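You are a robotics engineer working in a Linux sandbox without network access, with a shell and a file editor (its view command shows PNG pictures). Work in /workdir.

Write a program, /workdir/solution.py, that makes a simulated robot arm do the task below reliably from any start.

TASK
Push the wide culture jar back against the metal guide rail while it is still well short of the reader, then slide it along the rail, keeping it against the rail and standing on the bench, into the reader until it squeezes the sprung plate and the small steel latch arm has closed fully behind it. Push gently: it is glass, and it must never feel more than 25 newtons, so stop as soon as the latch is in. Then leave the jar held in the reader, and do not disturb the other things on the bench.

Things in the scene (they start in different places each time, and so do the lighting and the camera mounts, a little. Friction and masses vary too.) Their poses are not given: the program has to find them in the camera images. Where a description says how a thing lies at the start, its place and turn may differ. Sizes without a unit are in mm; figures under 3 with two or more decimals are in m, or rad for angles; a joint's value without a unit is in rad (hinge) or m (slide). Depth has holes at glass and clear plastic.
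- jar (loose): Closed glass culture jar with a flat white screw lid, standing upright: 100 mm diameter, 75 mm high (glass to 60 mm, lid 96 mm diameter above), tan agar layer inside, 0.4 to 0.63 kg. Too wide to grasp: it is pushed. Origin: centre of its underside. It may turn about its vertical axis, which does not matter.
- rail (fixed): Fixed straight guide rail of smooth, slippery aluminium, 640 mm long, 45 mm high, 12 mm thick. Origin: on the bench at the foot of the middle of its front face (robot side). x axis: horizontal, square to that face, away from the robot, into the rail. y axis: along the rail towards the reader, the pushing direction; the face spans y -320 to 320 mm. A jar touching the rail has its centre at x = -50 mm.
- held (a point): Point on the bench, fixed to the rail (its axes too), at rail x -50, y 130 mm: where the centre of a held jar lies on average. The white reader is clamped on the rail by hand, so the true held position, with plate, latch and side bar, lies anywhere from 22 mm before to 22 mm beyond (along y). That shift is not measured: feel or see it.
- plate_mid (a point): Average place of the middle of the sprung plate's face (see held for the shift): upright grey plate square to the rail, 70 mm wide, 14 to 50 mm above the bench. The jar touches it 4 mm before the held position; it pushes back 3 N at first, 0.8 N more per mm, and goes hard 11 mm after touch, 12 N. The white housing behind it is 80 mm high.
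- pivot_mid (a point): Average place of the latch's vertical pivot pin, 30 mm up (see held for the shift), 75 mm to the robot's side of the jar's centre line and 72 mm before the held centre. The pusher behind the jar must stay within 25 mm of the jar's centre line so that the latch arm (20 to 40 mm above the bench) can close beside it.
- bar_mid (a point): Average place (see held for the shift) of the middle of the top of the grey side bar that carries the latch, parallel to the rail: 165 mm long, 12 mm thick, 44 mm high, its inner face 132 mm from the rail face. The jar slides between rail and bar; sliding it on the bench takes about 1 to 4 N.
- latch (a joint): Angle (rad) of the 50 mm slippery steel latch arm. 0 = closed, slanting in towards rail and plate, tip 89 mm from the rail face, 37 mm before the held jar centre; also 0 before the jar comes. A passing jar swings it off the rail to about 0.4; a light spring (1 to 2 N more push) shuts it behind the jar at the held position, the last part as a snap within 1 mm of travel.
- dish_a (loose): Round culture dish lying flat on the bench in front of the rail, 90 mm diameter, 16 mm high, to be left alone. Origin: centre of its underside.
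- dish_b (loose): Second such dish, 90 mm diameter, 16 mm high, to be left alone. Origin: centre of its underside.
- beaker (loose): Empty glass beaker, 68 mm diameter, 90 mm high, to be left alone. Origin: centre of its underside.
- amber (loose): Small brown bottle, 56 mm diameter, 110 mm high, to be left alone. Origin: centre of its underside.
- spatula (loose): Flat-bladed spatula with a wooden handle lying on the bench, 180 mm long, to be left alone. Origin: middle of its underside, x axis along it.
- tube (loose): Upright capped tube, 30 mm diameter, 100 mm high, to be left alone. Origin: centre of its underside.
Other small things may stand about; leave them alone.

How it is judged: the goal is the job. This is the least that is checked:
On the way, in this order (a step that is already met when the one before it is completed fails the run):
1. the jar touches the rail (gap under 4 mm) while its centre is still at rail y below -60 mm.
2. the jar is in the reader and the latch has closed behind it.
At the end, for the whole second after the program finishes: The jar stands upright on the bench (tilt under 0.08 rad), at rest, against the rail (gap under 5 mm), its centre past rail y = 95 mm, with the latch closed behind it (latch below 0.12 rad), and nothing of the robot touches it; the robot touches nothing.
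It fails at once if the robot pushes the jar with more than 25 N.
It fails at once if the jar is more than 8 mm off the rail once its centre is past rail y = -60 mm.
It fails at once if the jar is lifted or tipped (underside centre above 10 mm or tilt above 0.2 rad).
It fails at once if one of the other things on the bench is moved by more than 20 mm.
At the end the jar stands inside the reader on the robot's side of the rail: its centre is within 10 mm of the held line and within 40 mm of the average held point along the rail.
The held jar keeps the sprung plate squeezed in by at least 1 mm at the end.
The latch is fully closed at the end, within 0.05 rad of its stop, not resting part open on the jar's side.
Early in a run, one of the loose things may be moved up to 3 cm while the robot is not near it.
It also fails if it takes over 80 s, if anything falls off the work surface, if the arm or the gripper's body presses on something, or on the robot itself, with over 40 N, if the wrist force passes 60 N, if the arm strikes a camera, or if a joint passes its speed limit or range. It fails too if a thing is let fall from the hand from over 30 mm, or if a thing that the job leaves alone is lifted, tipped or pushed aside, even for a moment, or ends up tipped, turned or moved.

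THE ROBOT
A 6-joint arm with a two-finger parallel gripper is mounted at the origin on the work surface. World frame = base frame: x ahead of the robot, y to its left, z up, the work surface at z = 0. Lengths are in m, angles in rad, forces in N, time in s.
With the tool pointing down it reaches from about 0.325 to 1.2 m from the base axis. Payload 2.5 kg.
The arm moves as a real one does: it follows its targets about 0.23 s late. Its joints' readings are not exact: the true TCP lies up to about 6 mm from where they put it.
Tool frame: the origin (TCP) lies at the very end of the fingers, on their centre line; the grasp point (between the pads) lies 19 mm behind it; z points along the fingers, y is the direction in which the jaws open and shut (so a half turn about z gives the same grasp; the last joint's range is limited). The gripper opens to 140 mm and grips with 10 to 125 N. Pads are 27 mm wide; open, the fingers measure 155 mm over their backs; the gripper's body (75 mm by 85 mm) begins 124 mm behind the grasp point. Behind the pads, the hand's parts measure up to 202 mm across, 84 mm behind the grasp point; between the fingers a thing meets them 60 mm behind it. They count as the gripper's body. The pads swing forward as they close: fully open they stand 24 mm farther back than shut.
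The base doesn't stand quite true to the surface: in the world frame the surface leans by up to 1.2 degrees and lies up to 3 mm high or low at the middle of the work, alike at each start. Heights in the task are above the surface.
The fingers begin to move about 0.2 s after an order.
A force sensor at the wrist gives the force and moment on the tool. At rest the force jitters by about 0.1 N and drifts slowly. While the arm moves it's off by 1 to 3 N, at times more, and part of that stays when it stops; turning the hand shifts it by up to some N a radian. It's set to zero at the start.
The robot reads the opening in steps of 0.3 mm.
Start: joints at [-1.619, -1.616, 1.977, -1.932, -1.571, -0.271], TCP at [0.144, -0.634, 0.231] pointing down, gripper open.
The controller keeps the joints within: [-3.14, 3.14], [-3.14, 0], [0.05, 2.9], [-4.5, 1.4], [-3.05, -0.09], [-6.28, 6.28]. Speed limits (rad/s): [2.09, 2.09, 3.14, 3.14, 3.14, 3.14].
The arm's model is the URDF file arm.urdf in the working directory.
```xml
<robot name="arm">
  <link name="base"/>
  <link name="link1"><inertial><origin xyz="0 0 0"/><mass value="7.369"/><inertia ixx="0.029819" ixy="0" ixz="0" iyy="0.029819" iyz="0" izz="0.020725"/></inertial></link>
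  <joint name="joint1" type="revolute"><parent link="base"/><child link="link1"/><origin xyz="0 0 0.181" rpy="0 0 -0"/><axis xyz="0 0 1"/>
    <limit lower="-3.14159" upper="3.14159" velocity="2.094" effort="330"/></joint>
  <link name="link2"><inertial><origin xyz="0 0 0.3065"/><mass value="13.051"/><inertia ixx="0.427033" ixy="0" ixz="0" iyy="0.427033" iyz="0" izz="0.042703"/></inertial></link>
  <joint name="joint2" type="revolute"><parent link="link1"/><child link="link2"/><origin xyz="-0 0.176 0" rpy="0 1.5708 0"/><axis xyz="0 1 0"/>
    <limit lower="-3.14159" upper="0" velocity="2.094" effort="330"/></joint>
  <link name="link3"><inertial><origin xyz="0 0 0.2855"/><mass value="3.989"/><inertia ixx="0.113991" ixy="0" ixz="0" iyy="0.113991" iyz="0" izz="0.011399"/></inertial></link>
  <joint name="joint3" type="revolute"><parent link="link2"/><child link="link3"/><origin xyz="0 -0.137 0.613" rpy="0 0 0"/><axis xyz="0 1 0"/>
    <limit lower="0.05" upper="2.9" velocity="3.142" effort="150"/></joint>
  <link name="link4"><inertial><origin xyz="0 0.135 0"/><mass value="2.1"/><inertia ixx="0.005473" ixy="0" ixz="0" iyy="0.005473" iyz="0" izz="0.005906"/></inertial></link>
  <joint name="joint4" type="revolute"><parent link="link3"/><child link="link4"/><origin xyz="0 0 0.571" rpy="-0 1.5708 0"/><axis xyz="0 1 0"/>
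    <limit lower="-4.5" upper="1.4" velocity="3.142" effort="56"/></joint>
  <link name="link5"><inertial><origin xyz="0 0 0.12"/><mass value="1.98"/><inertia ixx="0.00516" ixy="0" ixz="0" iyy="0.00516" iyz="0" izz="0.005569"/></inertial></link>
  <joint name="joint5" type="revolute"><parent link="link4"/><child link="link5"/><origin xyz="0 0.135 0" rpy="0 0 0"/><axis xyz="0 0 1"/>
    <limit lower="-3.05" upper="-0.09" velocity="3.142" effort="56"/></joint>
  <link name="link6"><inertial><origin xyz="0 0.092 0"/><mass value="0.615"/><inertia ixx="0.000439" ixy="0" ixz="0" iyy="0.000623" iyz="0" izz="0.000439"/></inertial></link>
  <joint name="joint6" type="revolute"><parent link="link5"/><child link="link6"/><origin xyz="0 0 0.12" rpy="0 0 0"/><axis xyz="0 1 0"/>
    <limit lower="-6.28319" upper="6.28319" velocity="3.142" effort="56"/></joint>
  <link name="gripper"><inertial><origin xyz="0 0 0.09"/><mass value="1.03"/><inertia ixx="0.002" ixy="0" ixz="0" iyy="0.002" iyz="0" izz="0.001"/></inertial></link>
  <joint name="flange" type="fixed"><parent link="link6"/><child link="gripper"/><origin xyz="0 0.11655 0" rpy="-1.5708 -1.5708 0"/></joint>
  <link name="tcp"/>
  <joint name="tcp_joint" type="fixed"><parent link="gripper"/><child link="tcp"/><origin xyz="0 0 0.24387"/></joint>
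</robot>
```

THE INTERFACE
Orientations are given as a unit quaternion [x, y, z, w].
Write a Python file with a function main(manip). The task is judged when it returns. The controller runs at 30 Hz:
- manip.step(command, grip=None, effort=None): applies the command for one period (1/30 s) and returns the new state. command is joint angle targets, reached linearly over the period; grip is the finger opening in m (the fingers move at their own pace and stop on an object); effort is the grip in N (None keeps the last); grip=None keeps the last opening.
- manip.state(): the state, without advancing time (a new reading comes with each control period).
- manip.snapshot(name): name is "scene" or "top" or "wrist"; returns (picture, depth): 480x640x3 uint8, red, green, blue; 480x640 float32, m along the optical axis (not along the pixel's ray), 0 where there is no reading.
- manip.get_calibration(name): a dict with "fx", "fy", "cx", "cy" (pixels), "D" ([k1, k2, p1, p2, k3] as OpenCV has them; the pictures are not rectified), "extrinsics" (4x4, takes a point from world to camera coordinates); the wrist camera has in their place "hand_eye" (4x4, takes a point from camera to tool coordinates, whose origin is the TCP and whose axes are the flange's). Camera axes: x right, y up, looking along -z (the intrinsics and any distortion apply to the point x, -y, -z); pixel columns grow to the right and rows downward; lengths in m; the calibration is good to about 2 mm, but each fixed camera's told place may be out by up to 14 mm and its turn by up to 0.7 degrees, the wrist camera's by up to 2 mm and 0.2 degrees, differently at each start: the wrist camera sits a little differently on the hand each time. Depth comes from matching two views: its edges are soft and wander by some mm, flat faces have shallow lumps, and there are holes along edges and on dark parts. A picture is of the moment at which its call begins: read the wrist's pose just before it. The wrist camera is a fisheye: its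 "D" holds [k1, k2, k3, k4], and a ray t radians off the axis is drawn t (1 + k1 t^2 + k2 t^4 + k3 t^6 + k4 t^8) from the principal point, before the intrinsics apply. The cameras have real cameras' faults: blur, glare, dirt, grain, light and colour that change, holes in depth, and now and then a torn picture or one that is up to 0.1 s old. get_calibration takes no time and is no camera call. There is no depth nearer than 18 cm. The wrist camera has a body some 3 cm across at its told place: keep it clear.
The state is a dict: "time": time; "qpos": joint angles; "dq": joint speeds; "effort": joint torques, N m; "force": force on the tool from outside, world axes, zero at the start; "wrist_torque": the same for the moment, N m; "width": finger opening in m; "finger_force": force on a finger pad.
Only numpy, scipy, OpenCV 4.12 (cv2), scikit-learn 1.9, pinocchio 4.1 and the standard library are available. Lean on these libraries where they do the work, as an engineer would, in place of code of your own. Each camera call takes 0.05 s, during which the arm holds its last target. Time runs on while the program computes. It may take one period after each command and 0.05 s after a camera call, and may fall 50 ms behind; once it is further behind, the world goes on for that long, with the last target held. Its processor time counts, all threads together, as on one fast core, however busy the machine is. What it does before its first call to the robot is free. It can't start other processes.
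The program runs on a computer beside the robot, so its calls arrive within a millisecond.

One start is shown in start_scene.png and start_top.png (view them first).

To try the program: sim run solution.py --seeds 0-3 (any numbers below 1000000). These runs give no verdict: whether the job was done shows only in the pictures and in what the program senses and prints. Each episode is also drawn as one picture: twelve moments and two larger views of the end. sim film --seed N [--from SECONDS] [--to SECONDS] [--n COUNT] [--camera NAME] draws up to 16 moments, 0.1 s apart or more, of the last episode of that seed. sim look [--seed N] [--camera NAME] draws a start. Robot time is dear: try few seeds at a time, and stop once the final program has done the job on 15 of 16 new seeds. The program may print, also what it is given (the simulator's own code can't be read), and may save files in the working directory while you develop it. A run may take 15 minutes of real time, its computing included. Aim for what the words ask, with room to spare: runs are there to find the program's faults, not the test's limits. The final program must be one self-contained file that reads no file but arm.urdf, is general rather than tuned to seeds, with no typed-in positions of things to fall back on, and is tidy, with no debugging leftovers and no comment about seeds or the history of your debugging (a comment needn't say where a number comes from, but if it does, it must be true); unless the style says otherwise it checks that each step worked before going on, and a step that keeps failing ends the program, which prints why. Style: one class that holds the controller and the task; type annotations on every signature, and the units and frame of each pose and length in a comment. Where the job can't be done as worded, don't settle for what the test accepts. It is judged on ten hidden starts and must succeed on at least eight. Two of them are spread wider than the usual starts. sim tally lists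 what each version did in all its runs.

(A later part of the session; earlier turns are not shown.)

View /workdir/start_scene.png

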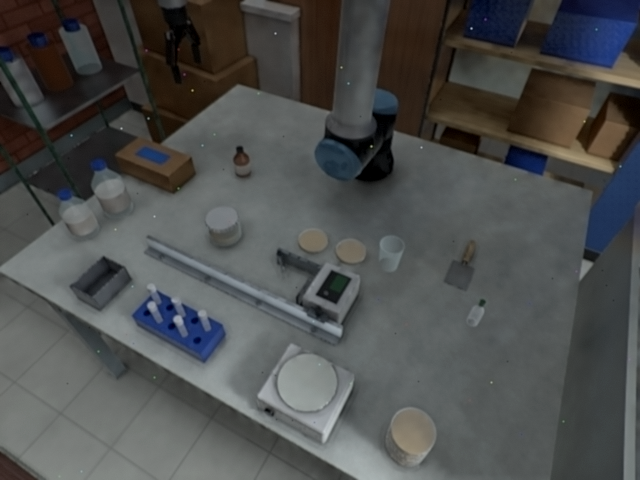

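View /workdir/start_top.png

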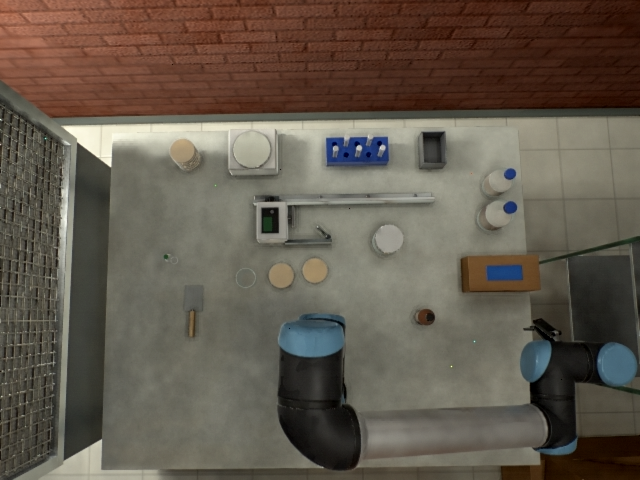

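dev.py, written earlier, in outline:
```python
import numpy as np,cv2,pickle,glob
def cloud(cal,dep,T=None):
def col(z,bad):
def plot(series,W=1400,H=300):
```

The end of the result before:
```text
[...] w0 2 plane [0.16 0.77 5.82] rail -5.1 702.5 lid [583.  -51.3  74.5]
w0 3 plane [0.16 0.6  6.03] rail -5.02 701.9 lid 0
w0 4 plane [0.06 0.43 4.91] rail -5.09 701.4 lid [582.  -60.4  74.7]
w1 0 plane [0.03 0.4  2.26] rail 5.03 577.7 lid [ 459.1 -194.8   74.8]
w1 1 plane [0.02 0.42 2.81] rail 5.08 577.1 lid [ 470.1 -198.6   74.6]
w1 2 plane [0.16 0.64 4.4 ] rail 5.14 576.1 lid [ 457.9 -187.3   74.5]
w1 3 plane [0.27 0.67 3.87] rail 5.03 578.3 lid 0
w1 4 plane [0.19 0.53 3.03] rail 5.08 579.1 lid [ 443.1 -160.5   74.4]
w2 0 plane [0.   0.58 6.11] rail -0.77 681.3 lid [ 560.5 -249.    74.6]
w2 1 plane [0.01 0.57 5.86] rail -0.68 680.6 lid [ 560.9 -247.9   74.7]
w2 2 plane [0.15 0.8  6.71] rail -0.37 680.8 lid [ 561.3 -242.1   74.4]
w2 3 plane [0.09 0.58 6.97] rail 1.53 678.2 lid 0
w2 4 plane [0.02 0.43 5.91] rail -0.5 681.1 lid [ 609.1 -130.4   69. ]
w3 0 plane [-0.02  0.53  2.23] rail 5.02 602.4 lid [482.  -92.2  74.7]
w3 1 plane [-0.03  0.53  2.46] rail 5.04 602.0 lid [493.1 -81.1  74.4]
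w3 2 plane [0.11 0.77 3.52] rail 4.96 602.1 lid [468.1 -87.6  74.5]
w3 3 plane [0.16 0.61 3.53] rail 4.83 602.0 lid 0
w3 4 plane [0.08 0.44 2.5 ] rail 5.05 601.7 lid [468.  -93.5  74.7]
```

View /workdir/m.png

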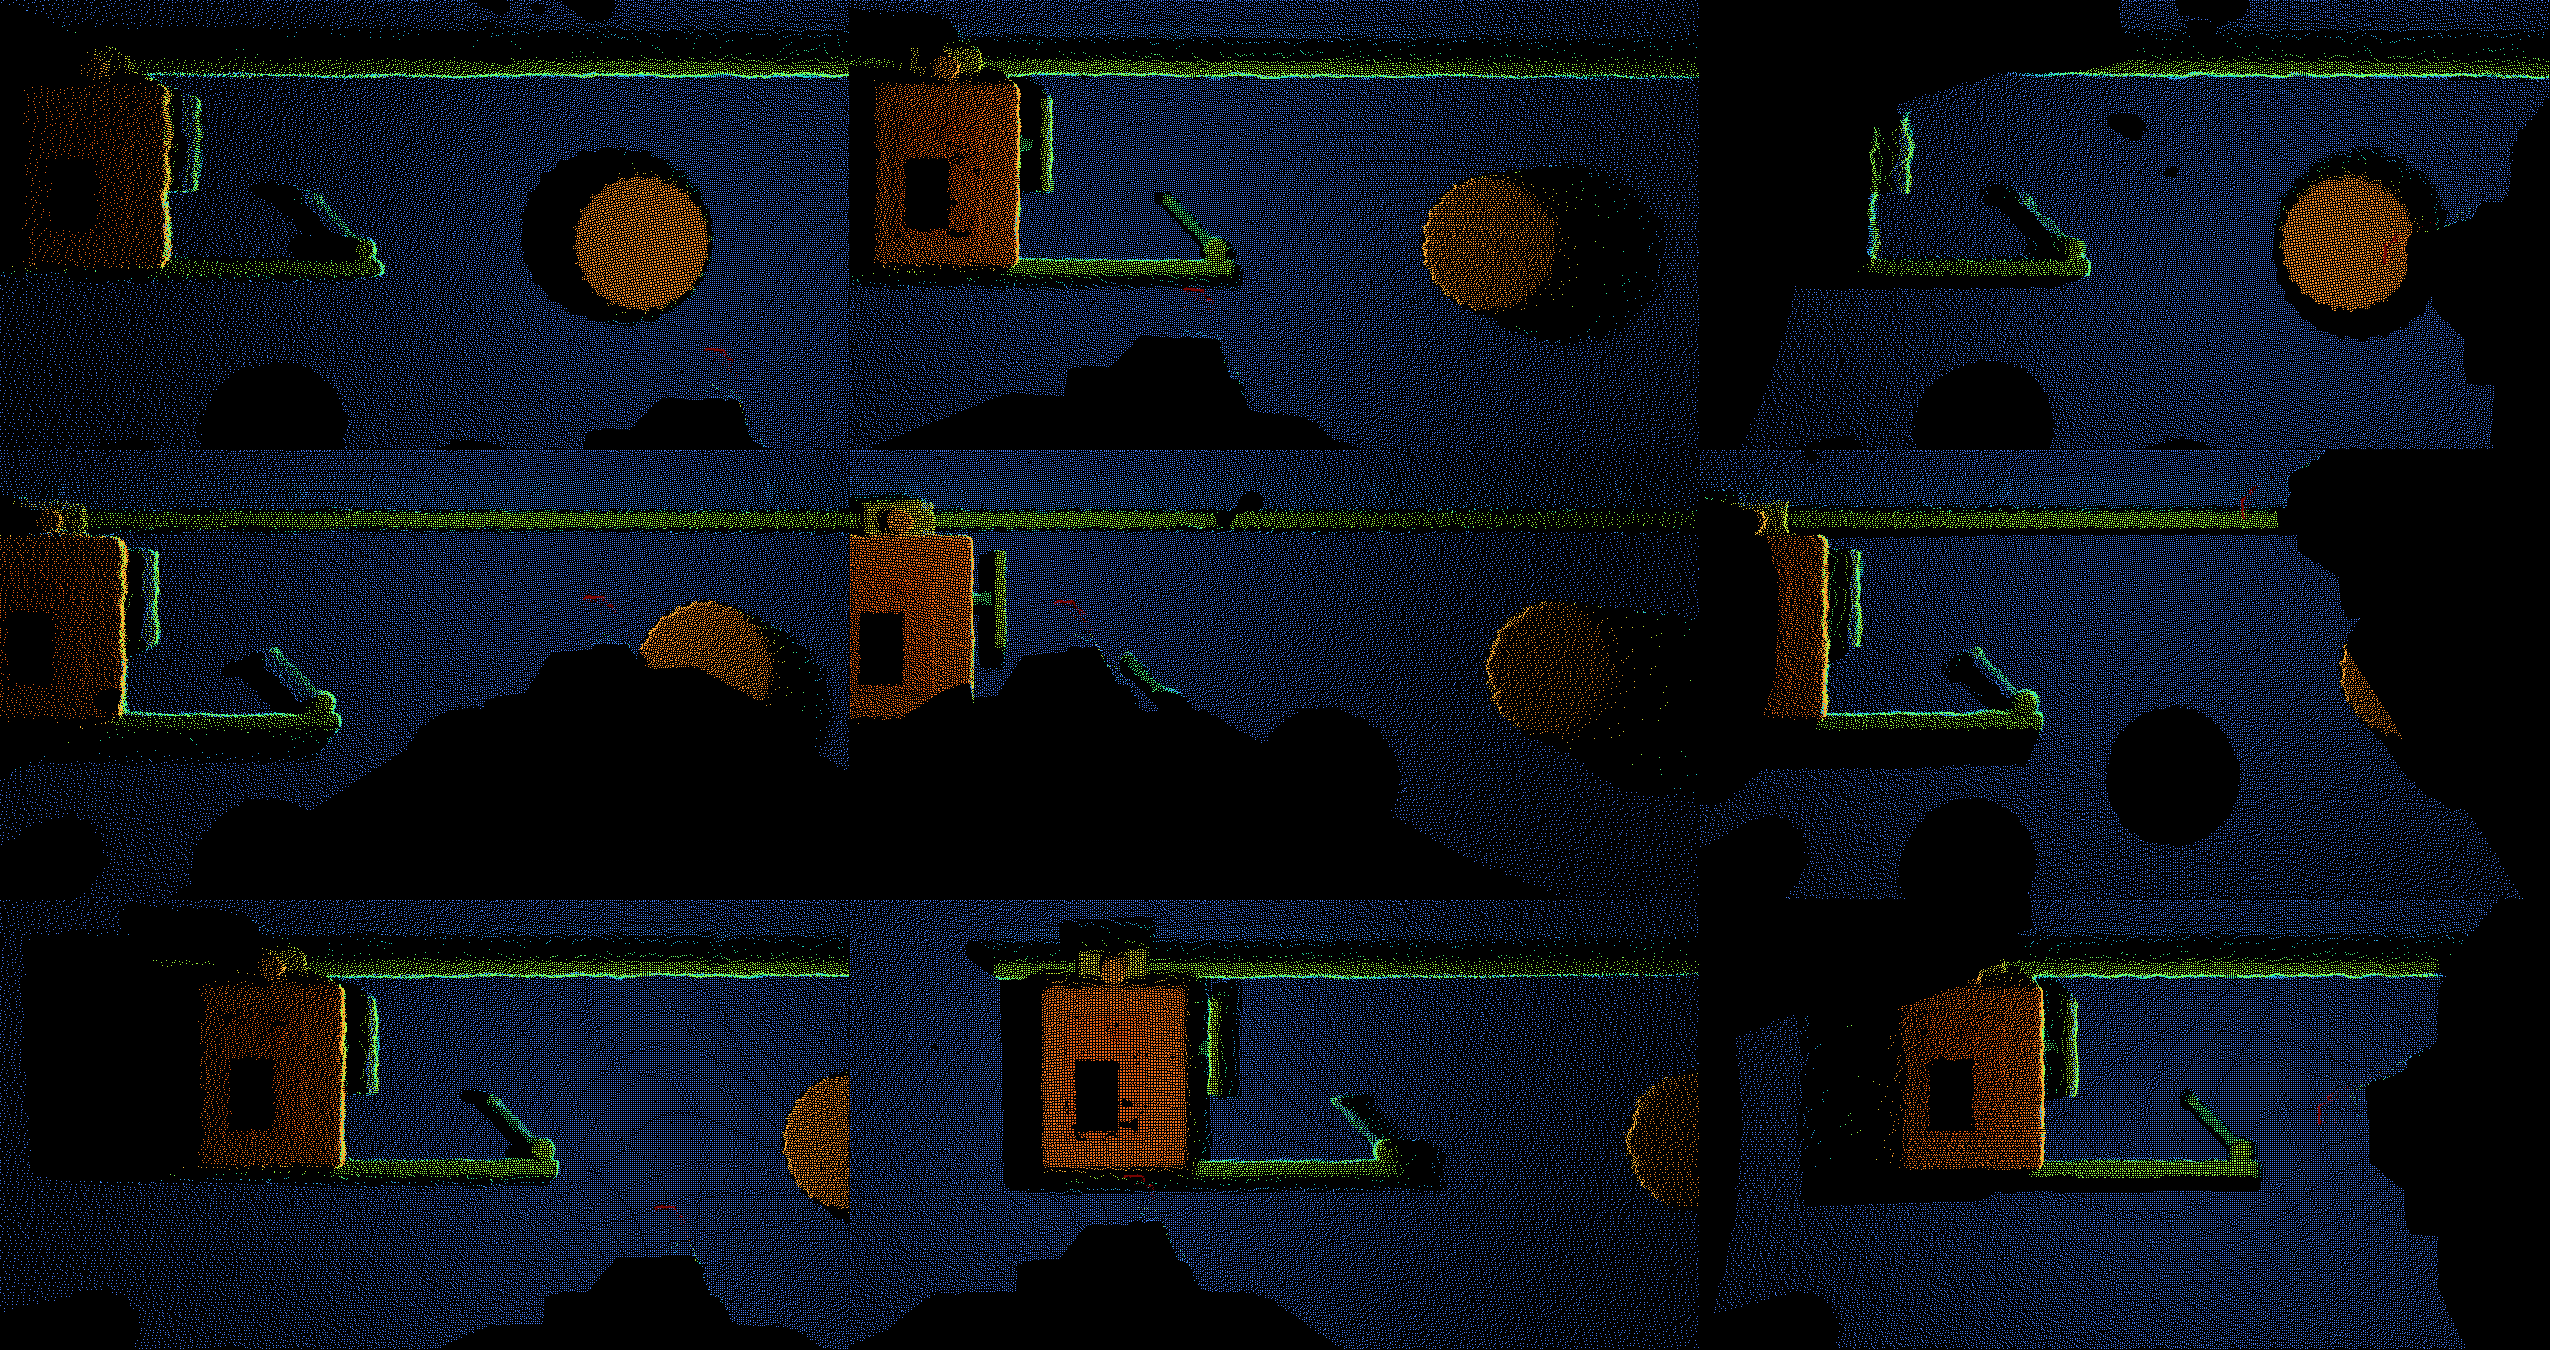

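```bash
cd /workdir; cat > solution.py <<'E'
"""Push the culture jar against the guide rail, then slide it into the reader until it latches.

Lengths are in m, angles in rad, forces in N and times in s. Frames:
  world: the robot's base frame.
  rail:  origin at the foot of the middle of the rail's front face, x into the rail,
         y along it towards the reader, z up from the bench.
  tool:  origin at the fingertips, z along the fingers, y across the jaws. The jar is pushed
         along tool x, with the narrow side of the fingers; the wrist camera is on that side.
"""
from __future__ import annotations

from typing import Any

import cv2
import numpy as np
import pinocchio as pin
from scipy import ndimage, optimize

PERIOD = 1 / 30  # s, one control step

# The things on the bench (m).
JAR_RADIUS = 0.050
LID_RADIUS = 0.048
LID_HEIGHT = 0.075
RAIL_HALF_LENGTH = 0.320
RAIL_THICKNESS = 0.012
HELD_Y = 0.130  # rail y of a held jar's centre, on average
HELD_SPREAD = 0.022  # how far the reader may sit from its average place, along rail y
PLATE_TO_HELD = 0.004  # the jar's travel from touching the plate to being held
PIVOT_FROM_HELD = np.array([-0.075, -0.072])  # rail xy, from the held jar's centre
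LATCH_MID_FROM_HELD = np.array([-0.057, -0.055])  # rail xy, from the held jar's centre
LANDING_Y = (-0.270, -0.110)  # rail y between which the jar is brought to the rail

# The hand.
PAD_HALF_WIDTH = 0.0135  # m along tool x
FORK_OPENING = 0.040  # m; the jar centres itself between the two fingers
PUSH_HEIGHT = 0.025  # m, fingertips above the bench: over the dishes, low on the jar
HOVER_HEIGHT = 0.140  # m, fingertips above the bench: over the bottle and the tube
TRANSIT_HEIGHT = 0.300  # m, world z of the fingertips on the way from the start
STANDOFF = 0.014  # m between fingers and jar while the hand goes down or up
LEAN = 0.05  # rad; the fingertips lead, so that they and not the knuckles meet the jar
SLIDE_ANGLE = 0.19  # rad by which the push along the rail is aimed into the rail
SQUEEZES = (0.007, 0.009)  # m of plate travel on each try; it latches at 4 mm, goes hard at 11

# Speeds (m/s) and forces (N).
TRAVEL_SPEED = 0.18
DESCENT_SPEED = 0.07
PUSH_SPEED = 0.035
MEET_SPEED = 0.012
PLATE_SPEED = 0.004
RAIL_SPEED = 0.002
BUMP_FORCE = 6.0  # on the way down, where nothing should be touched
JAM_FORCE = 11.0  # while the jar should be sliding freely
SQUEEZE_FORCE = 17.0  # the most that is pushed with against the plate

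CELL = 0.005  # m, side of a height-map cell
MAP_CORNER = np.array([-1.2, -1.2])  # m, xy of cell (0, 0) in the frame of the mapped points
MAP_CELLS = 480


class JarLoader:
    """The arm's controller, the perception and the steps of the task."""

    def __init__(self, manip: Any) -> None:
        self.manip = manip
        self.model = pin.buildModelFromUrdf("arm.urdf")
        self.data = self.model.createData()
        self.tcp = self.model.getFrameId("tcp")
        self.calibration = {n: manip.get_calibration(n) for n in ("scene", "top", "wrist")}
        self.rays = {n: self.pixel_rays(n) for n in self.calibration}
        self.state = manip.state()
        self.command = np.array(self.state["qpos"])  # rad, the last joint targets
        self.force_zero = np.zeros(3)  # N, world axes
        self.rail = pin.SE3.Identity()  # m, pose of the rail in the world, once found
        self.held = np.zeros(2)  # m, rail xy of the held jar's centre, once seen
        self.survey_pose = pin.SE3.Identity()  # m, tool in the world, camera over the latch
        self.latch_shut = 0.0  # rad about rail z, bearing of the closed latch arm
        self.clutter = np.zeros((0, 3))  # m, rail frame, points on the things to leave alone

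    # ---------------------------------------------------------------- kinematics and motion

    def forward(self, joints: np.ndarray) -> pin.SE3:
        """The tool's pose in the world (m) for joint angles (rad)."""
        pin.framesForwardKinematics(self.model, self.data, np.asarray(joints))
        return self.data.oMf[self.tcp].copy()

    def inverse(self, pose: pin.SE3) -> np.ndarray:
        """The joint angles (rad) next to the last command for a tool pose in the world (m)."""
        joints = self.command.copy()
        for _ in range(100):
            error = pin.log6(self.forward(joints).actInv(pose)).vector
            if np.linalg.norm(error) < 1e-6:
                if np.all((joints > self.model.lowerPositionLimit)
                          & (joints < self.model.upperPositionLimit)):
                    return joints
                break
            jacobian = pin.computeFrameJacobian(self.model, self.data, joints, self.tcp, pin.LOCAL)
            change = np.linalg.lstsq(jacobian, error, rcond=None)[0]
            joints += change / max(1.0, np.abs(change).max() / 0.2)
        raise RuntimeError(f"the arm cannot reach {np.round(pose.translation, 3)}")

    def hand_pose(self, xy: np.ndarray, height: float, heading: float) -> pin.SE3:
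        """The tool's pose in the world with the fingertips at rail xy and height (m), pointing
        down, with tool x turned by heading (rad) from rail x."""
        turn = pin.rpy.rpyToMatrix(np.pi, -LEAN, heading)
        return self.rail * pin.SE3(turn, np.array([xy[0], xy[1], height]))

    def fingertips(self) -> np.ndarray:
        """Where the joint readings put the fingertips (m, rail frame)."""
        return self.rail.actInv(self.forward(self.state["qpos"]).translation)

    def force(self) -> np.ndarray:
        """The force on the tool since the last tare (N, world axes)."""
        return self.state["force"] - self.force_zero

    def send(self, joints: np.ndarray, grip: float | None = None) -> None:
        """Command joint angles (rad) and a finger opening (m) for one period."""
        self.command = joints
        self.state = self.manip.step(joints, grip)

    def hold(self, duration: float) -> None:
        """Keep the last command for a duration (s)."""
        for _ in range(round(duration / PERIOD)):
            self.send(self.command)

    def settle(self) -> None:
        """Wait for the arm to catch up with its command, then zero the force."""
        self.hold(0.45)
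        readings = []
        for _ in range(6):
            self.send(self.command)
            readings.append(self.state["force"])
        self.force_zero = np.mean(readings, axis=0)

    def set_fingers(self, opening: float) -> None:
        """Order a finger opening (m); the fingers get there while the arm goes on."""
        self.state = self.manip.step(self.command, opening, 40.0)

    def await_fingers(self, opening: float) -> None:
        """Wait until the fingers stand at an opening (m)."""
        for _ in range(90):
            if abs(self.state["width"] - opening) < 0.003:
                return
            self.send(self.command)
        raise RuntimeError(f"the fingers did not reach an opening of {opening * 1e3:.0f} mm")

    @staticmethod
    def ramp(cruise_time: float, ramp_time: float) -> np.ndarray:
        """The share of a move done after each period: cruise_time (s) is what it would take at
        full speed, ramp_time (s) how long speeding up and slowing down each take."""
        speeds = np.convolve(np.ones(int(cruise_time / PERIOD) + 1),
                             np.hanning(round(ramp_time / PERIOD) + 3)[1:-1])
        return np.cumsum(speeds) / speeds.sum()

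    def line(self, goal: pin.SE3, speed: float) -> list[pin.SE3]:
        """Tool poses in the world, one per period, straight to goal (m) at a speed (m/s)."""
        start = self.forward(self.command)
        shift = goal.translation - start.translation
        turn = pin.log3(start.rotation.T @ goal.rotation)
        cruise_time = max(np.linalg.norm(shift) / speed, np.linalg.norm(turn) / 1.2)
        shares = self.ramp(cruise_time, 0.5 if speed > PUSH_SPEED else 0.2)
        return [pin.SE3(start.rotation @ pin.exp3(s * turn), start.translation + s * shift)
                for s in shares]

    def move(self, goal: pin.SE3, speed: float = TRAVEL_SPEED) -> None:
        """Move the tool through free space straight to goal (m, world) at a speed (m/s)."""
        for pose in self.line(goal, speed):
            self.send(self.inverse(pose))

    def swing(self, goal: pin.SE3) -> None:
        """Move the tool to goal (m, world) along a straight line in joint space."""
        start, end = self.command, self.inverse(goal)
        for share in self.ramp(np.abs(end - start).max() / 0.8, 0.8):
            self.send(start + share * (end - start))

    def push(self, goal: pin.SE3, speed: float, limit: float) -> tuple[bool, list[float]]:
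        """Move straight to goal (m, world) at a speed (m/s), stopping short if the force against
        the motion passes limit (N). Returns whether it stopped short, and those forces (N)."""
        direction = goal.translation - self.forward(self.command).translation
        direction /= max(np.linalg.norm(direction), 1e-9)
        forces = []
        for pose in self.line(goal, speed) + [goal] * 7:
            self.send(self.inverse(pose))
            forces.append(float(-self.force() @ direction))
            if np.mean(forces[-2:]) > limit or np.linalg.norm(self.force()) > SQUEEZE_FORCE + 2:
                self.send(np.array(self.state["qpos"]))
                return True, forces
        return False, forces

    def lower(self, xy: np.ndarray, heading: float) -> None:
        """Bring the fingertips down to pushing height at rail xy (m) and heading (rad)."""
        self.move(self.hand_pose(xy, HOVER_HEIGHT, heading))
        self.settle()
        bumped, _ = self.push(self.hand_pose(xy, PUSH_HEIGHT, heading), DESCENT_SPEED, BUMP_FORCE)
        if bumped:
            self.move(self.hand_pose(xy, HOVER_HEIGHT, heading))
            raise RuntimeError("the fingers met something on the way down behind the jar")
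        self.settle()

    def withdraw(self, away: np.ndarray, heading: float) -> None:
        """Back off the jar along the unit vector away (rail xy), keeping the heading (rad),
        then rise."""
        xy = self.fingertips()[:2] + (STANDOFF + 0.006) * away
        self.move(self.hand_pose(xy, PUSH_HEIGHT, heading), MEET_SPEED * 2)
        self.move(self.hand_pose(xy, HOVER_HEIGHT, heading))

    # ---------------------------------------------------------------- perception

    def pixel_rays(self, camera: str) -> np.ndarray:
        """For each pixel, the point that it sees at 1 m depth (m, camera frame)."""
        c = self.calibration[camera]
        matrix = np.array([[c["fx"], 0, c["cx"]], [0, c["fy"], c["cy"]], [0, 0, 1]])
        pixels = np.dstack(np.meshgrid(np.arange(640.0), np.arange(480.0))).reshape(-1, 1, 2)
        undistort = cv2.fisheye.undistortPoints if camera == "wrist" else cv2.undistortPoints
        flat = undistort(pixels, matrix, np.asarray(c["D"], float)).reshape(480, 640, 2)
        return np.dstack([flat[..., 0], -flat[..., 1], -np.ones((480, 640))])

    def scan(self, camera: str) -> np.ndarray:
        """The points (m, world) that a camera sees: the median of three depth pictures."""
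        if camera == "wrist":
            self.hold(0.6)
            pose = self.forward(self.state["qpos"]).homogeneous @ self.calibration[camera]["hand_eye"]
        else:
            pose = np.linalg.inv(self.calibration[camera]["extrinsics"])
        a, b, c = (self.manip.snapshot(camera)[1] for _ in range(3))
        depth = np.maximum(np.minimum(a, b), np.minimum(np.maximum(a, b), c))
        seen = depth > 0
        return (self.rays[camera][seen] * depth[seen, None]) @ pose[:3, :3].T + pose[:3, 3]

    @staticmethod
    def bench_plane(points: np.ndarray) -> np.ndarray:
        """(a, b, c) of the bench z = a x + b y + c among points (m, world or rail frame)."""
        near = points[::7]
        near = near[(np.abs(near[:, 2]) < 0.05) & (np.hypot(near[:, 0], near[:, 1]) < 0.9)]
        if len(near) < 500:
            raise LookupError("too little of the bench has depth")
        terms = np.c_[near[:, :2], np.ones(len(near))]
        plane = np.array([0.0, 0.0, np.median(near[:, 2])])
        for tolerance in (0.02, 0.012, 0.008, 0.005, 0.004):
            flat = np.abs(terms @ plane - near[:, 2]) < tolerance
            plane = np.linalg.lstsq(terms[flat], near[flat, 2], rcond=None)[0]
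        return plane

    def raised(self, points: np.ndarray, frame: pin.SE3) -> np.ndarray:
        """Those of points (m, world) that stand above the bench, with xy (m) in frame and z (m)
        measured from the bench as it lies in this same scan."""
        local = (points - frame.translation) @ frame.rotation
        plane = self.bench_plane(local)
        local[:, 2] -= local[:, :2] @ plane[:2] + plane[2]
        return local[local[:, 2] > 0.008]

    @staticmethod
    def within(points: np.ndarray, x: tuple[float, float], y: tuple[float, float],
               z: tuple[float, float]) -> np.ndarray:
        """Those of points (m) inside a box given by its ranges (m) in the same frame."""
        low, high = np.transpose([x, y, z])
        return points[np.all((points > low) & (points < high), axis=1)]

    @staticmethod
    def height_map(points: np.ndarray) -> np.ndarray:
        """The greatest z (m) in each cell, indexed by x and y of points (m); 0 where empty."""
        cells = np.round((points[:, :2] - MAP_CORNER) / CELL).astype(int)
        inside = np.all((cells >= 0) & (cells < MAP_CELLS), axis=1)
        heights = np.zeros((MAP_CELLS, MAP_CELLS))
        np.maximum.at(heights, tuple(cells[inside].T), points[inside, 2])
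        return heights

    def find_rail(self, points: np.ndarray) -> pin.SE3:
        """The rail's pose in the world, to about 1 cm, from points (m, world): it is the
        longest straight, thin ridge of its height."""
        heights = self.height_map(self.raised(points, pin.SE3.Identity()))
        heights = ndimage.grey_closing(heights, size=3)
        ridge = (ndimage.white_tophat(heights, size=9) > 0.022) & (heights < 0.06)
        lines = cv2.HoughLines(ridge.astype(np.uint8), 2, np.pi / 360, 60)
        cells = np.argwhere(ridge)
        for offset, angle in [] if lines is None else lines[:10, 0]:
            on_line = cells[np.abs(cells @ [np.sin(angle), np.cos(angle)] - offset) < 3]
            xy = on_line * CELL + MAP_CORNER
            fit = cv2.fitLine(xy.astype(np.float32), cv2.DIST_L1, 0, 1e-4, 1e-4).ravel()
            along, middle = fit[:2].astype(float), fit[2:].astype(float)
            if middle @ [along[1], -along[0]] < 0:
                along = -along
            y = np.sort((xy - middle) @ along)
            run = max(np.split(y, np.flatnonzero(np.diff(y) > 0.10) + 1), key=len)
            if 0.45 < run[-1] - run[0] < 2 * RAIL_HALF_LENGTH + 0.06:
                break
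        else:
            raise LookupError("no rail is to be seen")
        across = np.array([along[1], -along[0]])
        origin = middle + (run[0] + RAIL_HALF_LENGTH) * along - RAIL_THICKNESS / 2 * across
        plane = self.bench_plane(points)
        up = np.array([-plane[0], -plane[1], 1.0])
        forth = np.r_[along, plane[:2] @ along]
        axes = np.column_stack([np.cross(forth, up), forth, up])
        return pin.SE3(axes / np.linalg.norm(axes, axis=0), np.r_[origin, plane @ np.r_[origin, 1]])

    def fit_rail_face(self, points: np.ndarray, rough: pin.SE3) -> pin.SE3:
        """The rail's pose in the world (m), from a rough one and points (m, world) that
        show its front face."""
        face = self.within(self.raised(points, rough), (-0.02, 0.012), (-0.30, 0.12), (0.010, 0.033))
        if len(face) < 150 or np.ptp(face[:, 1]) < 0.2:
            raise LookupError("too little of the rail's face has depth")
        terms = np.c_[face[:, 1], np.ones(len(face))]
        slope, shift = optimize.least_squares(
            self.line_residuals, [0.0, np.median(face[:, 0])], args=(terms, face[:, 0]),
            loss="cauchy", f_scale=0.0015).x
        return rough * pin.SE3(pin.rpy.rpyToMatrix(0.0, 0.0, -np.arctan(slope)),
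                               np.array([shift, 0.0, 0.0]))

    @staticmethod
    def line_residuals(line: np.ndarray, terms: np.ndarray, values: np.ndarray) -> np.ndarray:
        """How far (m) values (m) lie off a line, given as slope and intercept (m)."""
        return terms @ line - values

    @staticmethod
    def rim_residuals(centre: np.ndarray, rim: np.ndarray) -> np.ndarray:
        """How far (m) points xy (m) lie outside a lid about a centre (m, same frame)."""
        return np.linalg.norm(rim - centre, axis=1) - LID_RADIUS

    def find_held(self, points: np.ndarray) -> np.ndarray:
        """The held jar's centre (m, rail xy), from the plate among points (m, rail frame)."""
        plate_y = HELD_Y - PLATE_TO_HELD + JAR_RADIUS
        reach = HELD_SPREAD + 0.025
        plate = self.within(points, (-0.078, -0.022), (plate_y - reach, plate_y + reach), (0.016, 0.046))
        if len(plate) < 25:
            raise LookupError("the sprung plate has no depth")
        front = np.percentile(plate[:, 1], 10)
        face_y = np.median(plate[plate[:, 1] < front + 0.006, 1])
        housing = self.within(points, (-0.12, -0.02), (face_y - 0.05, face_y + 0.08), (0.07, 0.09))
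        if len(housing) < 50 or not 0.010 < np.percentile(housing[:, 1], 3) - face_y < 0.035:
            raise LookupError("the sprung plate was not seen in front of the reader's housing")
        return np.array([-JAR_RADIUS, face_y - JAR_RADIUS + PLATE_TO_HELD])

    def find_jar(self, points: np.ndarray) -> np.ndarray:
        """The jar's centre (m, rail xy), from its lid among points (m, rail frame)."""
        level = self.within(points, (-0.40, 0.005), (-0.45, self.held[1] + JAR_RADIUS + 0.008),
                            (LID_HEIGHT - 0.006, LID_HEIGHT + 0.005))
        radii = np.hypot(*np.mgrid[-14:15, -14:15]) * CELL
        disc, ring = radii < LID_RADIUS, (radii > LID_RADIUS + CELL) & (radii < 14 * CELL)
        match = cv2.filter2D((self.height_map(level) > 0).astype(np.float32), -1,
                             disc / disc.sum() - ring / ring.sum())
        if match.max() < 0.35:
            raise LookupError("the jar's lid is not to be seen")
        centre = np.array(np.unravel_index(match.argmax(), match.shape)) * CELL + MAP_CORNER
        for margin in (0.015, 0.005):
            lid = level[self.rim_residuals(centre, level[:, :2]) < margin, :2]
            bearings = np.arctan2(*(lid - centre).T)
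            sectors = np.floor(bearings / (2 * np.pi) * 36).astype(int) % 36
            outermost = ndimage.maximum_position(self.rim_residuals(centre, lid), sectors,
                                                 np.unique(sectors))
            rim = lid[np.ravel(outermost)]
            fit = optimize.least_squares(self.rim_residuals, centre, args=(rim,),
                                         loss="cauchy", f_scale=0.002)
            centre = fit.x
        if np.sum(np.abs(fit.fun) < 0.004) < 22:
            raise LookupError("too little of the lid's rim has depth")
        return centre

    def rail_gap(self, points: np.ndarray, jar: np.ndarray) -> float:
        """The gap (m) between the rail among points (m, rail frame) and a jar (m, rail xy)."""
        top = self.within(points, (-0.008, 0.020), (jar[1] - 0.12, jar[1] + 0.04), (0.041, 0.050))
        if len(top) < 30:
            raise LookupError("the rail has no depth beside the jar")
        middle = np.mean(np.percentile(top[:, 0], [10, 90]))
        return float(middle - RAIL_THICKNESS / 2 - JAR_RADIUS - jar[0])

    def latch_bearing(self, points: np.ndarray) -> float:
        """The latch arm's bearing from its pivot (rad from rail x), among points (m, rail frame)."""
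        arm = points[np.abs(points[:, 2] - 0.038) < 0.008, :2] - (self.held + PIVOT_FROM_HELD)
        radius, bearing = np.hypot(*arm.T), np.arctan2(arm[:, 1], arm[:, 0])
        on_arm = (radius > 0.022) & (radius < 0.044) & (bearing > 0.4) & (bearing < 1.35)
        if on_arm.sum() < 12:
            raise LookupError("the latch arm has no depth")
        return float(np.median(bearing[on_arm]))

    def viewpoints(self, pose: pin.SE3) -> list[pin.SE3]:
        """A tool pose (m, world) and others near it, for when glare hides something from it."""
        shifts = ((0, 0, 0), (-0.02, -0.05, 0), (0.02, 0.04, 0.03), (-0.03, -0.02, 0.08))  # m, rail axes
        return [pin.SE3(pose.rotation, pose.translation + self.rail.rotation @ s) for s in shifts]

    def look_at_jar(self, pose: pin.SE3) -> tuple[np.ndarray, float]:
        """The jar's centre (m, rail xy) and gap to the rail (m), from a tool pose (m, world)."""
        for viewpoint in self.viewpoints(pose):
            self.move(viewpoint)
            try:
                points = self.raised(self.scan("wrist"), self.rail)
                jar = self.find_jar(points)
                return jar, self.rail_gap(points, jar)
            except LookupError as error:
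                print(f"looking again: {error}")
        raise RuntimeError("the jar could not be measured from above")

    # ---------------------------------------------------------------- the task

    def locate_rail(self) -> None:
        """Find the rail roughly with the fixed cameras."""
        for camera in ("scene", "top") * 2:
            try:
                self.rail = self.find_rail(self.scan(camera))
                return
            except LookupError as error:
                print(f"{camera} camera: {error}")
        raise RuntimeError("neither fixed camera shows the rail")

    def survey(self) -> np.ndarray:
        """Measure rail, reader and latch from above the latch. Returns the jar (m, rail xy)."""
        camera = self.calibration["wrist"]["hand_eye"][:2, 3] * [1, -1]  # m, rail xy from the tool
        latch = np.array([-JAR_RADIUS, HELD_Y]) + LATCH_MID_FROM_HELD
        pose = self.hand_pose(latch - camera, HOVER_HEIGHT, 0.0)
        start, above = self.forward(self.command), pose.copy()
        start.translation[2] = above.translation[2] = TRANSIT_HEIGHT
        self.move(start)
        self.swing(above)
        for self.survey_pose in self.viewpoints(pose):
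            self.move(self.survey_pose)
            try:
                scan = self.scan("wrist")
                self.rail = self.fit_rail_face(scan, self.find_rail(scan))
                points = self.raised(scan, self.rail)
                self.held = self.find_held(points)
                self.latch_shut = self.latch_bearing(points)
                jar = self.find_jar(points)
            except LookupError as error:
                print(f"looking again: {error}")
                continue
            print(f"jar at rail {np.round(jar * 1e3)} mm, to be held at {np.round(self.held * 1e3)} mm")
            return jar
        raise RuntimeError("rail, reader and jar could not be measured from above")

    def plan_landing(self, jar: np.ndarray) -> tuple[np.ndarray, np.ndarray]:
        """Where a jar (m, rail xy) is to meet the rail (m, rail xy), and the unit vector there."""
        sideways = np.clip(jar[1], *LANDING_Y) - jar[1]
        room = max(-JAR_RADIUS - jar[0], 0.002)
        way = np.array([room, np.clip(sideways, -room, room)])
        return np.array([-JAR_RADIUS, jar[1] + way[1]]), way / np.linalg.norm(way)

    def push_to_rail(self, jar: np.ndarray) -> np.ndarray:
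        """Push a jar (m, rail xy) with the fingers a little apart until the rail is felt.
        Returns where it should then be (m, rail xy)."""
        reach = PAD_HALF_WIDTH + np.sqrt(JAR_RADIUS ** 2 - (FORK_OPENING / 2) ** 2)  # m, tool to jar
        self.set_fingers(FORK_OPENING)
        jar, _ = self.look_at_jar(self.hand_pose(jar - [reach + STANDOFF + 0.02, 0], HOVER_HEIGHT, 0.0))
        landing, way = self.plan_landing(jar)
        heading = float(np.arctan2(way[1], way[0]))
        self.await_fingers(FORK_OPENING)
        self.lower(jar - (reach + STANDOFF) * way, heading)

        gap = float((landing - jar) @ way)
        sliding = 0.0  # N that it takes to slide the jar
        for short, speed in ((gap - 0.004, MEET_SPEED), (0.005, PUSH_SPEED)):
            if 0.005 <= short < gap + STANDOFF and short <= max(gap - 0.004, 0.005):
                goal = self.hand_pose(landing - (reach + short) * way, PUSH_HEIGHT, heading)
                jammed, forces = self.push(goal, speed, JAM_FORCE)
                if jammed:
                    self.withdraw(-way, heading)
                    raise RuntimeError("the jar jammed on its way to the rail")
                sliding = float(np.median(forces[-15:]))
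        goal = self.hand_pose(landing - (reach - 0.008) * way, PUSH_HEIGHT, heading)
        touched, _ = self.push(goal, RAIL_SPEED, max(sliding + 2.5, 5.0))
        beyond = (self.fingertips()[:2] - landing) @ way + reach
        print(f"sliding takes {sliding:.1f} N; rail " + ("felt" if touched else "not felt")
              + f" at {beyond * 1e3:+.1f} mm from where it was seen")
        self.withdraw(-way, heading)
        return landing

    def slide_into_reader(self, jar: np.ndarray, squeeze: float) -> None:
        """Slide a jar (m, rail xy) along the rail with shut fingers until the plate is felt,
        then on by squeeze (m)."""
        heading = np.pi / 2 - SLIDE_ANGLE
        x, behind = self.slide_offset() + [-JAR_RADIUS, 0.0]  # m, rail x of the tool; y from the jar
        plate = self.held[1] - PLATE_TO_HELD  # m, rail y of the jar's centre as it meets the plate
        creep = plate - 0.009
        back = np.array([0.0, -1.0])
        self.await_fingers(0.0)
        self.lower(np.array([x, min(jar[1] - STANDOFF, creep) + behind]), heading)

        sliding = 0.0  # N that it takes to slide the jar
        for y, speed in ((jar[1] + 0.004, MEET_SPEED), (creep - 0.004, PUSH_SPEED), (creep, PLATE_SPEED)):
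            if jar[1] < y <= creep:
                goal = self.hand_pose(np.array([x, y + behind]), PUSH_HEIGHT, heading)
                jammed, forces = self.push(goal, speed, JAM_FORCE)
                if jammed:
                    self.withdraw(back, heading)
                    raise RuntimeError("the jar jammed on its way along the rail")
                sliding = float(np.median(forces))
        goal = self.hand_pose(np.array([x, plate + 0.008 + behind]), PUSH_HEIGHT, heading)
        touched, _ = self.push(goal, PLATE_SPEED, sliding + 2.0)
        if touched:
            y = self.fingertips()[1]
            goal = self.hand_pose(np.array([x, y + squeeze]), PUSH_HEIGHT, heading)
            _, forces = self.push(goal, PLATE_SPEED, SQUEEZE_FORCE)
            print(f"plate felt at {(y - behind - plate) * 1e3:+.1f} mm from where it was seen; "
                  f"squeezed {(self.fingertips()[1] - y) * 1e3:.1f} mm with {max(forces):.1f} N")
        else:
            print("the plate was not felt")
        self.withdraw(back, heading)

    @staticmethod
    def slide_offset() -> np.ndarray:
        """Where the shut fingertips stand from the jar's centre while it slides (m, rail xy)."""
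        return -(JAR_RADIUS + PAD_HALF_WIDTH) * np.array([np.sin(SLIDE_ANGLE), np.cos(SLIDE_ANGLE)])

    def inspect_reader(self) -> tuple[np.ndarray, float, float]:
        """The jar's centre (m, rail xy), its gap to the rail (m) and the latch's opening (rad)."""
        for viewpoint in self.viewpoints(self.survey_pose):
            self.move(viewpoint)
            try:
                points = self.raised(self.scan("wrist"), self.rail)
                jar = self.find_jar(points)
                return jar, self.rail_gap(points, jar), self.latch_bearing(points) - self.latch_shut
            except LookupError as error:
                print(f"looking again: {error}")
        raise RuntimeError("jar and latch could not be seen after the push")

    def run(self) -> None:
        """Do the task; raises RuntimeError when a step keeps failing."""
        self.set_fingers(FORK_OPENING)
        self.locate_rail()
        jar = self.survey()

        for _ in range(2):
            jar = self.push_to_rail(jar)
            self.set_fingers(0.0)
            behind = jar + self.slide_offset() - [0.0, STANDOFF]
            jar, gap = self.look_at_jar(self.hand_pose(behind, HOVER_HEIGHT, np.pi / 2 - SLIDE_ANGLE))
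            print(f"jar at rail {np.round(jar * 1e3)} mm, {gap * 1e3:.1f} mm from the rail")
            if gap < 0.003:
                break
        else:
            raise RuntimeError("the jar does not stay against the rail")

        for squeeze in SQUEEZES:
            self.slide_into_reader(jar, squeeze)
            jar, gap, latch = self.inspect_reader()
            short = self.held[1] - jar[1]
            print(f"jar {short * 1e3:+.1f} mm short of held, {gap * 1e3:.1f} mm from the rail; "
                  f"latch at {latch:+.2f} rad")
            if gap > 0.005:
                raise RuntimeError("the jar has left the rail")
            if latch < 0.08 and abs(short) < 0.006:
                print("done: the jar is latched in the reader")
                return
        raise RuntimeError("the latch does not close behind the jar")


def main(manip: Any) -> None:
    """Run the task, and say why if it has to be given up."""
    loader = JarLoader(manip)
    try:
        loader.run()
    except RuntimeError as error:
        print(f"gave up: {error}")
        loader.hold(0.5)
E
cat > wrap.py <<'E'

_main=main
def main(manip):
    import pickle,time,os
    class P:
        def __init__(s): s.log=[];s.snaps=[]
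        def step(s,q,grip=None,effort=None):
            st=manip.step(q,grip,effort); s.log.append((np.array(q),st)); return st
        def state(s): return manip.state()
        def get_calibration(s,n): return manip.get_calibration(n)
        def snapshot(s,n):
            st=manip.state(); r=manip.snapshot(n); s.snaps.append((n,st,r)); return r
    p=P(); L=JarLoader(p)
    try: L.run()
    except RuntimeError as e: print('gave up:',e)
    finally:
        tag='%04d'%(abs(L.calibration['top']['extrinsics'][0,3])*1e6%10000)
        print('tag',tag,'t',round(L.state['time'],1),'rail',np.round(L.rail.translation,3),round(np.degrees(np.arctan2(L.rail.rotation[1,0],L.rail.rotation[0,0])),1))
        pickle.dump(dict(log=p.log,snaps=p.snaps,cal=L.calibration,rail=L.rail.homogeneous,held=L.held),open(f'data/r{tag}.pkl','wb'))
E
cat > t1.py <<'E'
from dev import *
import solution as S,pinocchio as pin,time
class M:
    def __init__(s,d): s.d=d
    def get_calibration(s,n): return s.d['wc'] if n=='wrist' else s.d['fixed'][n][0]
    def state(s): return {'qpos':np.array([-1.619,-1.616,1.977,-1.932,-1.571,-.271])}
    def snapshot(s,n):
        s.i=getattr(s,'i',0)+1; return s.d['fixed'][n][1][s.i%3]
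def show(T): return np.round(T.translation*1e3,1),round(np.degrees(np.arctan2(T.rotation[1,0],T.rotation[0,0])),2)
for f in sorted(glob.glob('data/w*.pkl')):
    d=pickle.load(open(f,'rb')); L=S.JarLoader(M(d)); print(f)
    for c in('scene','top'):
        try: t=time.time();print(c,show(L.find_rail(L.scan(c))),round(time.time()-t,2))
        except LookupError as e: print(c,e)
    for T,s in d['views'][:3]:
        P=cloud(d['wc'],s[0][1],T)[s[0][1]>0]
        try:
            r=L.find_rail(P); print('  ',show(r),end=' '); L.rail=L.fit_rail_face(P,r); print(show(L.rail),end=' ')
            p=L.raised(P,L.rail); L.held=L.find_held(p); print(np.round(L.held[1]*1e3,1),end=' '); print(round(L.latch_bearing(p),3),end=' '); j=L.find_jar(p); print(np.round(j*1e3,1),round(1e3*(L.rail_gap(p,j)+j[0]+.05),1))
        except LookupError as e: print(e)
print(L.hand_pose([0,0],0,0).rotation[:,2])
E
python3 t1.py
```

```text
data/w0_16292.pkl
scene (array([696.4,  93.7,  -6.2]), np.float64(4.4)) 0.08
top (array([676.4, 122.8,   2.9]), np.float64(5.05)) 0.07
   (array([689.5,  98.2,   5.8]), np.float64(4.57)) (array([690.1,  98.2,   5.8]), np.float64(4.84)) 122.2 0.733 [-119.7 -146.2] -1.3
   (array([688.6,  97.6,   5.7]), np.float64(5.04)) (array([689.7,  97.7,   5.7]), np.float64(4.94)) 124.5 0.692 [-119.4 -145.1] -1.3
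   (array([689.7,  83.1,   7.3]), np.float64(5.74)) (array([691. ,  83.2,   7.3]), np.float64(4.91)) 138.8 0.77 [-119.4 -128.7] -0.8
data/w1_18540.pkl
scene (array([560.8,  13.6,  -2.9]), np.float64(-4.46)) 0.06
top (array([580.4,   9. ,  15. ]), np.float64(-4.5)) 0.09
   (array([571. ,  -1.1,   2.2]), np.float64(-4.76)) (array([571.5,  -1.1,   2.2]), np.float64(-5.09)) 143.1 0.685 [-100.8 -203.4] -0.0
   (array([570.1,  -1. ,   2.7]), np.float64(-4.76)) too little of the rail's face has depth
   (array([567.8, -25.4,   4.1]), np.float64(-4.54)) too little of the rail's face has depth
data/w2_19481.pkl
scene (array([674.7, -80.2,  -4.1]), np.float64(1.09)) 0.07
top (array([673.7, -80.5,  11.6]), np.float64(1.85)) 0.08
   (array([679. , -80. ,   5.3]), np.float64(0.0)) (array([677.2, -80. ,   5.3]), np.float64(0.8)) 123.5 0.738 [-119.4 -168.9] -1.4
   (array([679.4, -80. ,   5. ]), np.float64(0.41)) (array([677.6, -80. ,   5. ]), np.float64(0.64)) 123.6 0.747 [-119.2 -169.8] -1.1
   (array([679. , -95. ,   5.7]), np.float64(-0.0)) (array([677.1, -95. ,   5.7]), np.float64(0.76)) 138.8 0.813 [-118.2 -151.4] -1.4
data/w3_20007.pkl
scene (array([584.5,  29.1,  13. ]), np.float64(-4.56)) 0.09
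top (array([587.6,  49.2,  -2.1]), np.float64(-4.31)) 0.1
   (array([599.3,  34.1,   2.5]), np.float64(-4.76)) (array([599.6,  34.1,   2.5]), np.float64(-5.09)) 144.8 0.732 [-121.5 -139.1] -0.1
   (array([599.8,  38.6,   2.7]), np.float64(-4.88)) (array([599.4,  38.7,   2.7]), np.float64(-4.93)) 141.7 0.701 the jar's lid is not to be seen
   (array([599.8,  34.5,   4. ]), np.float64(-5.19)) (array([599.6,  34.5,   4. ]), np.float64(-5.04)) 146.3 0.741 [-122.3 -138.1] -0.5
[ 0.05203717  0.00870845 -0.99860718]
```

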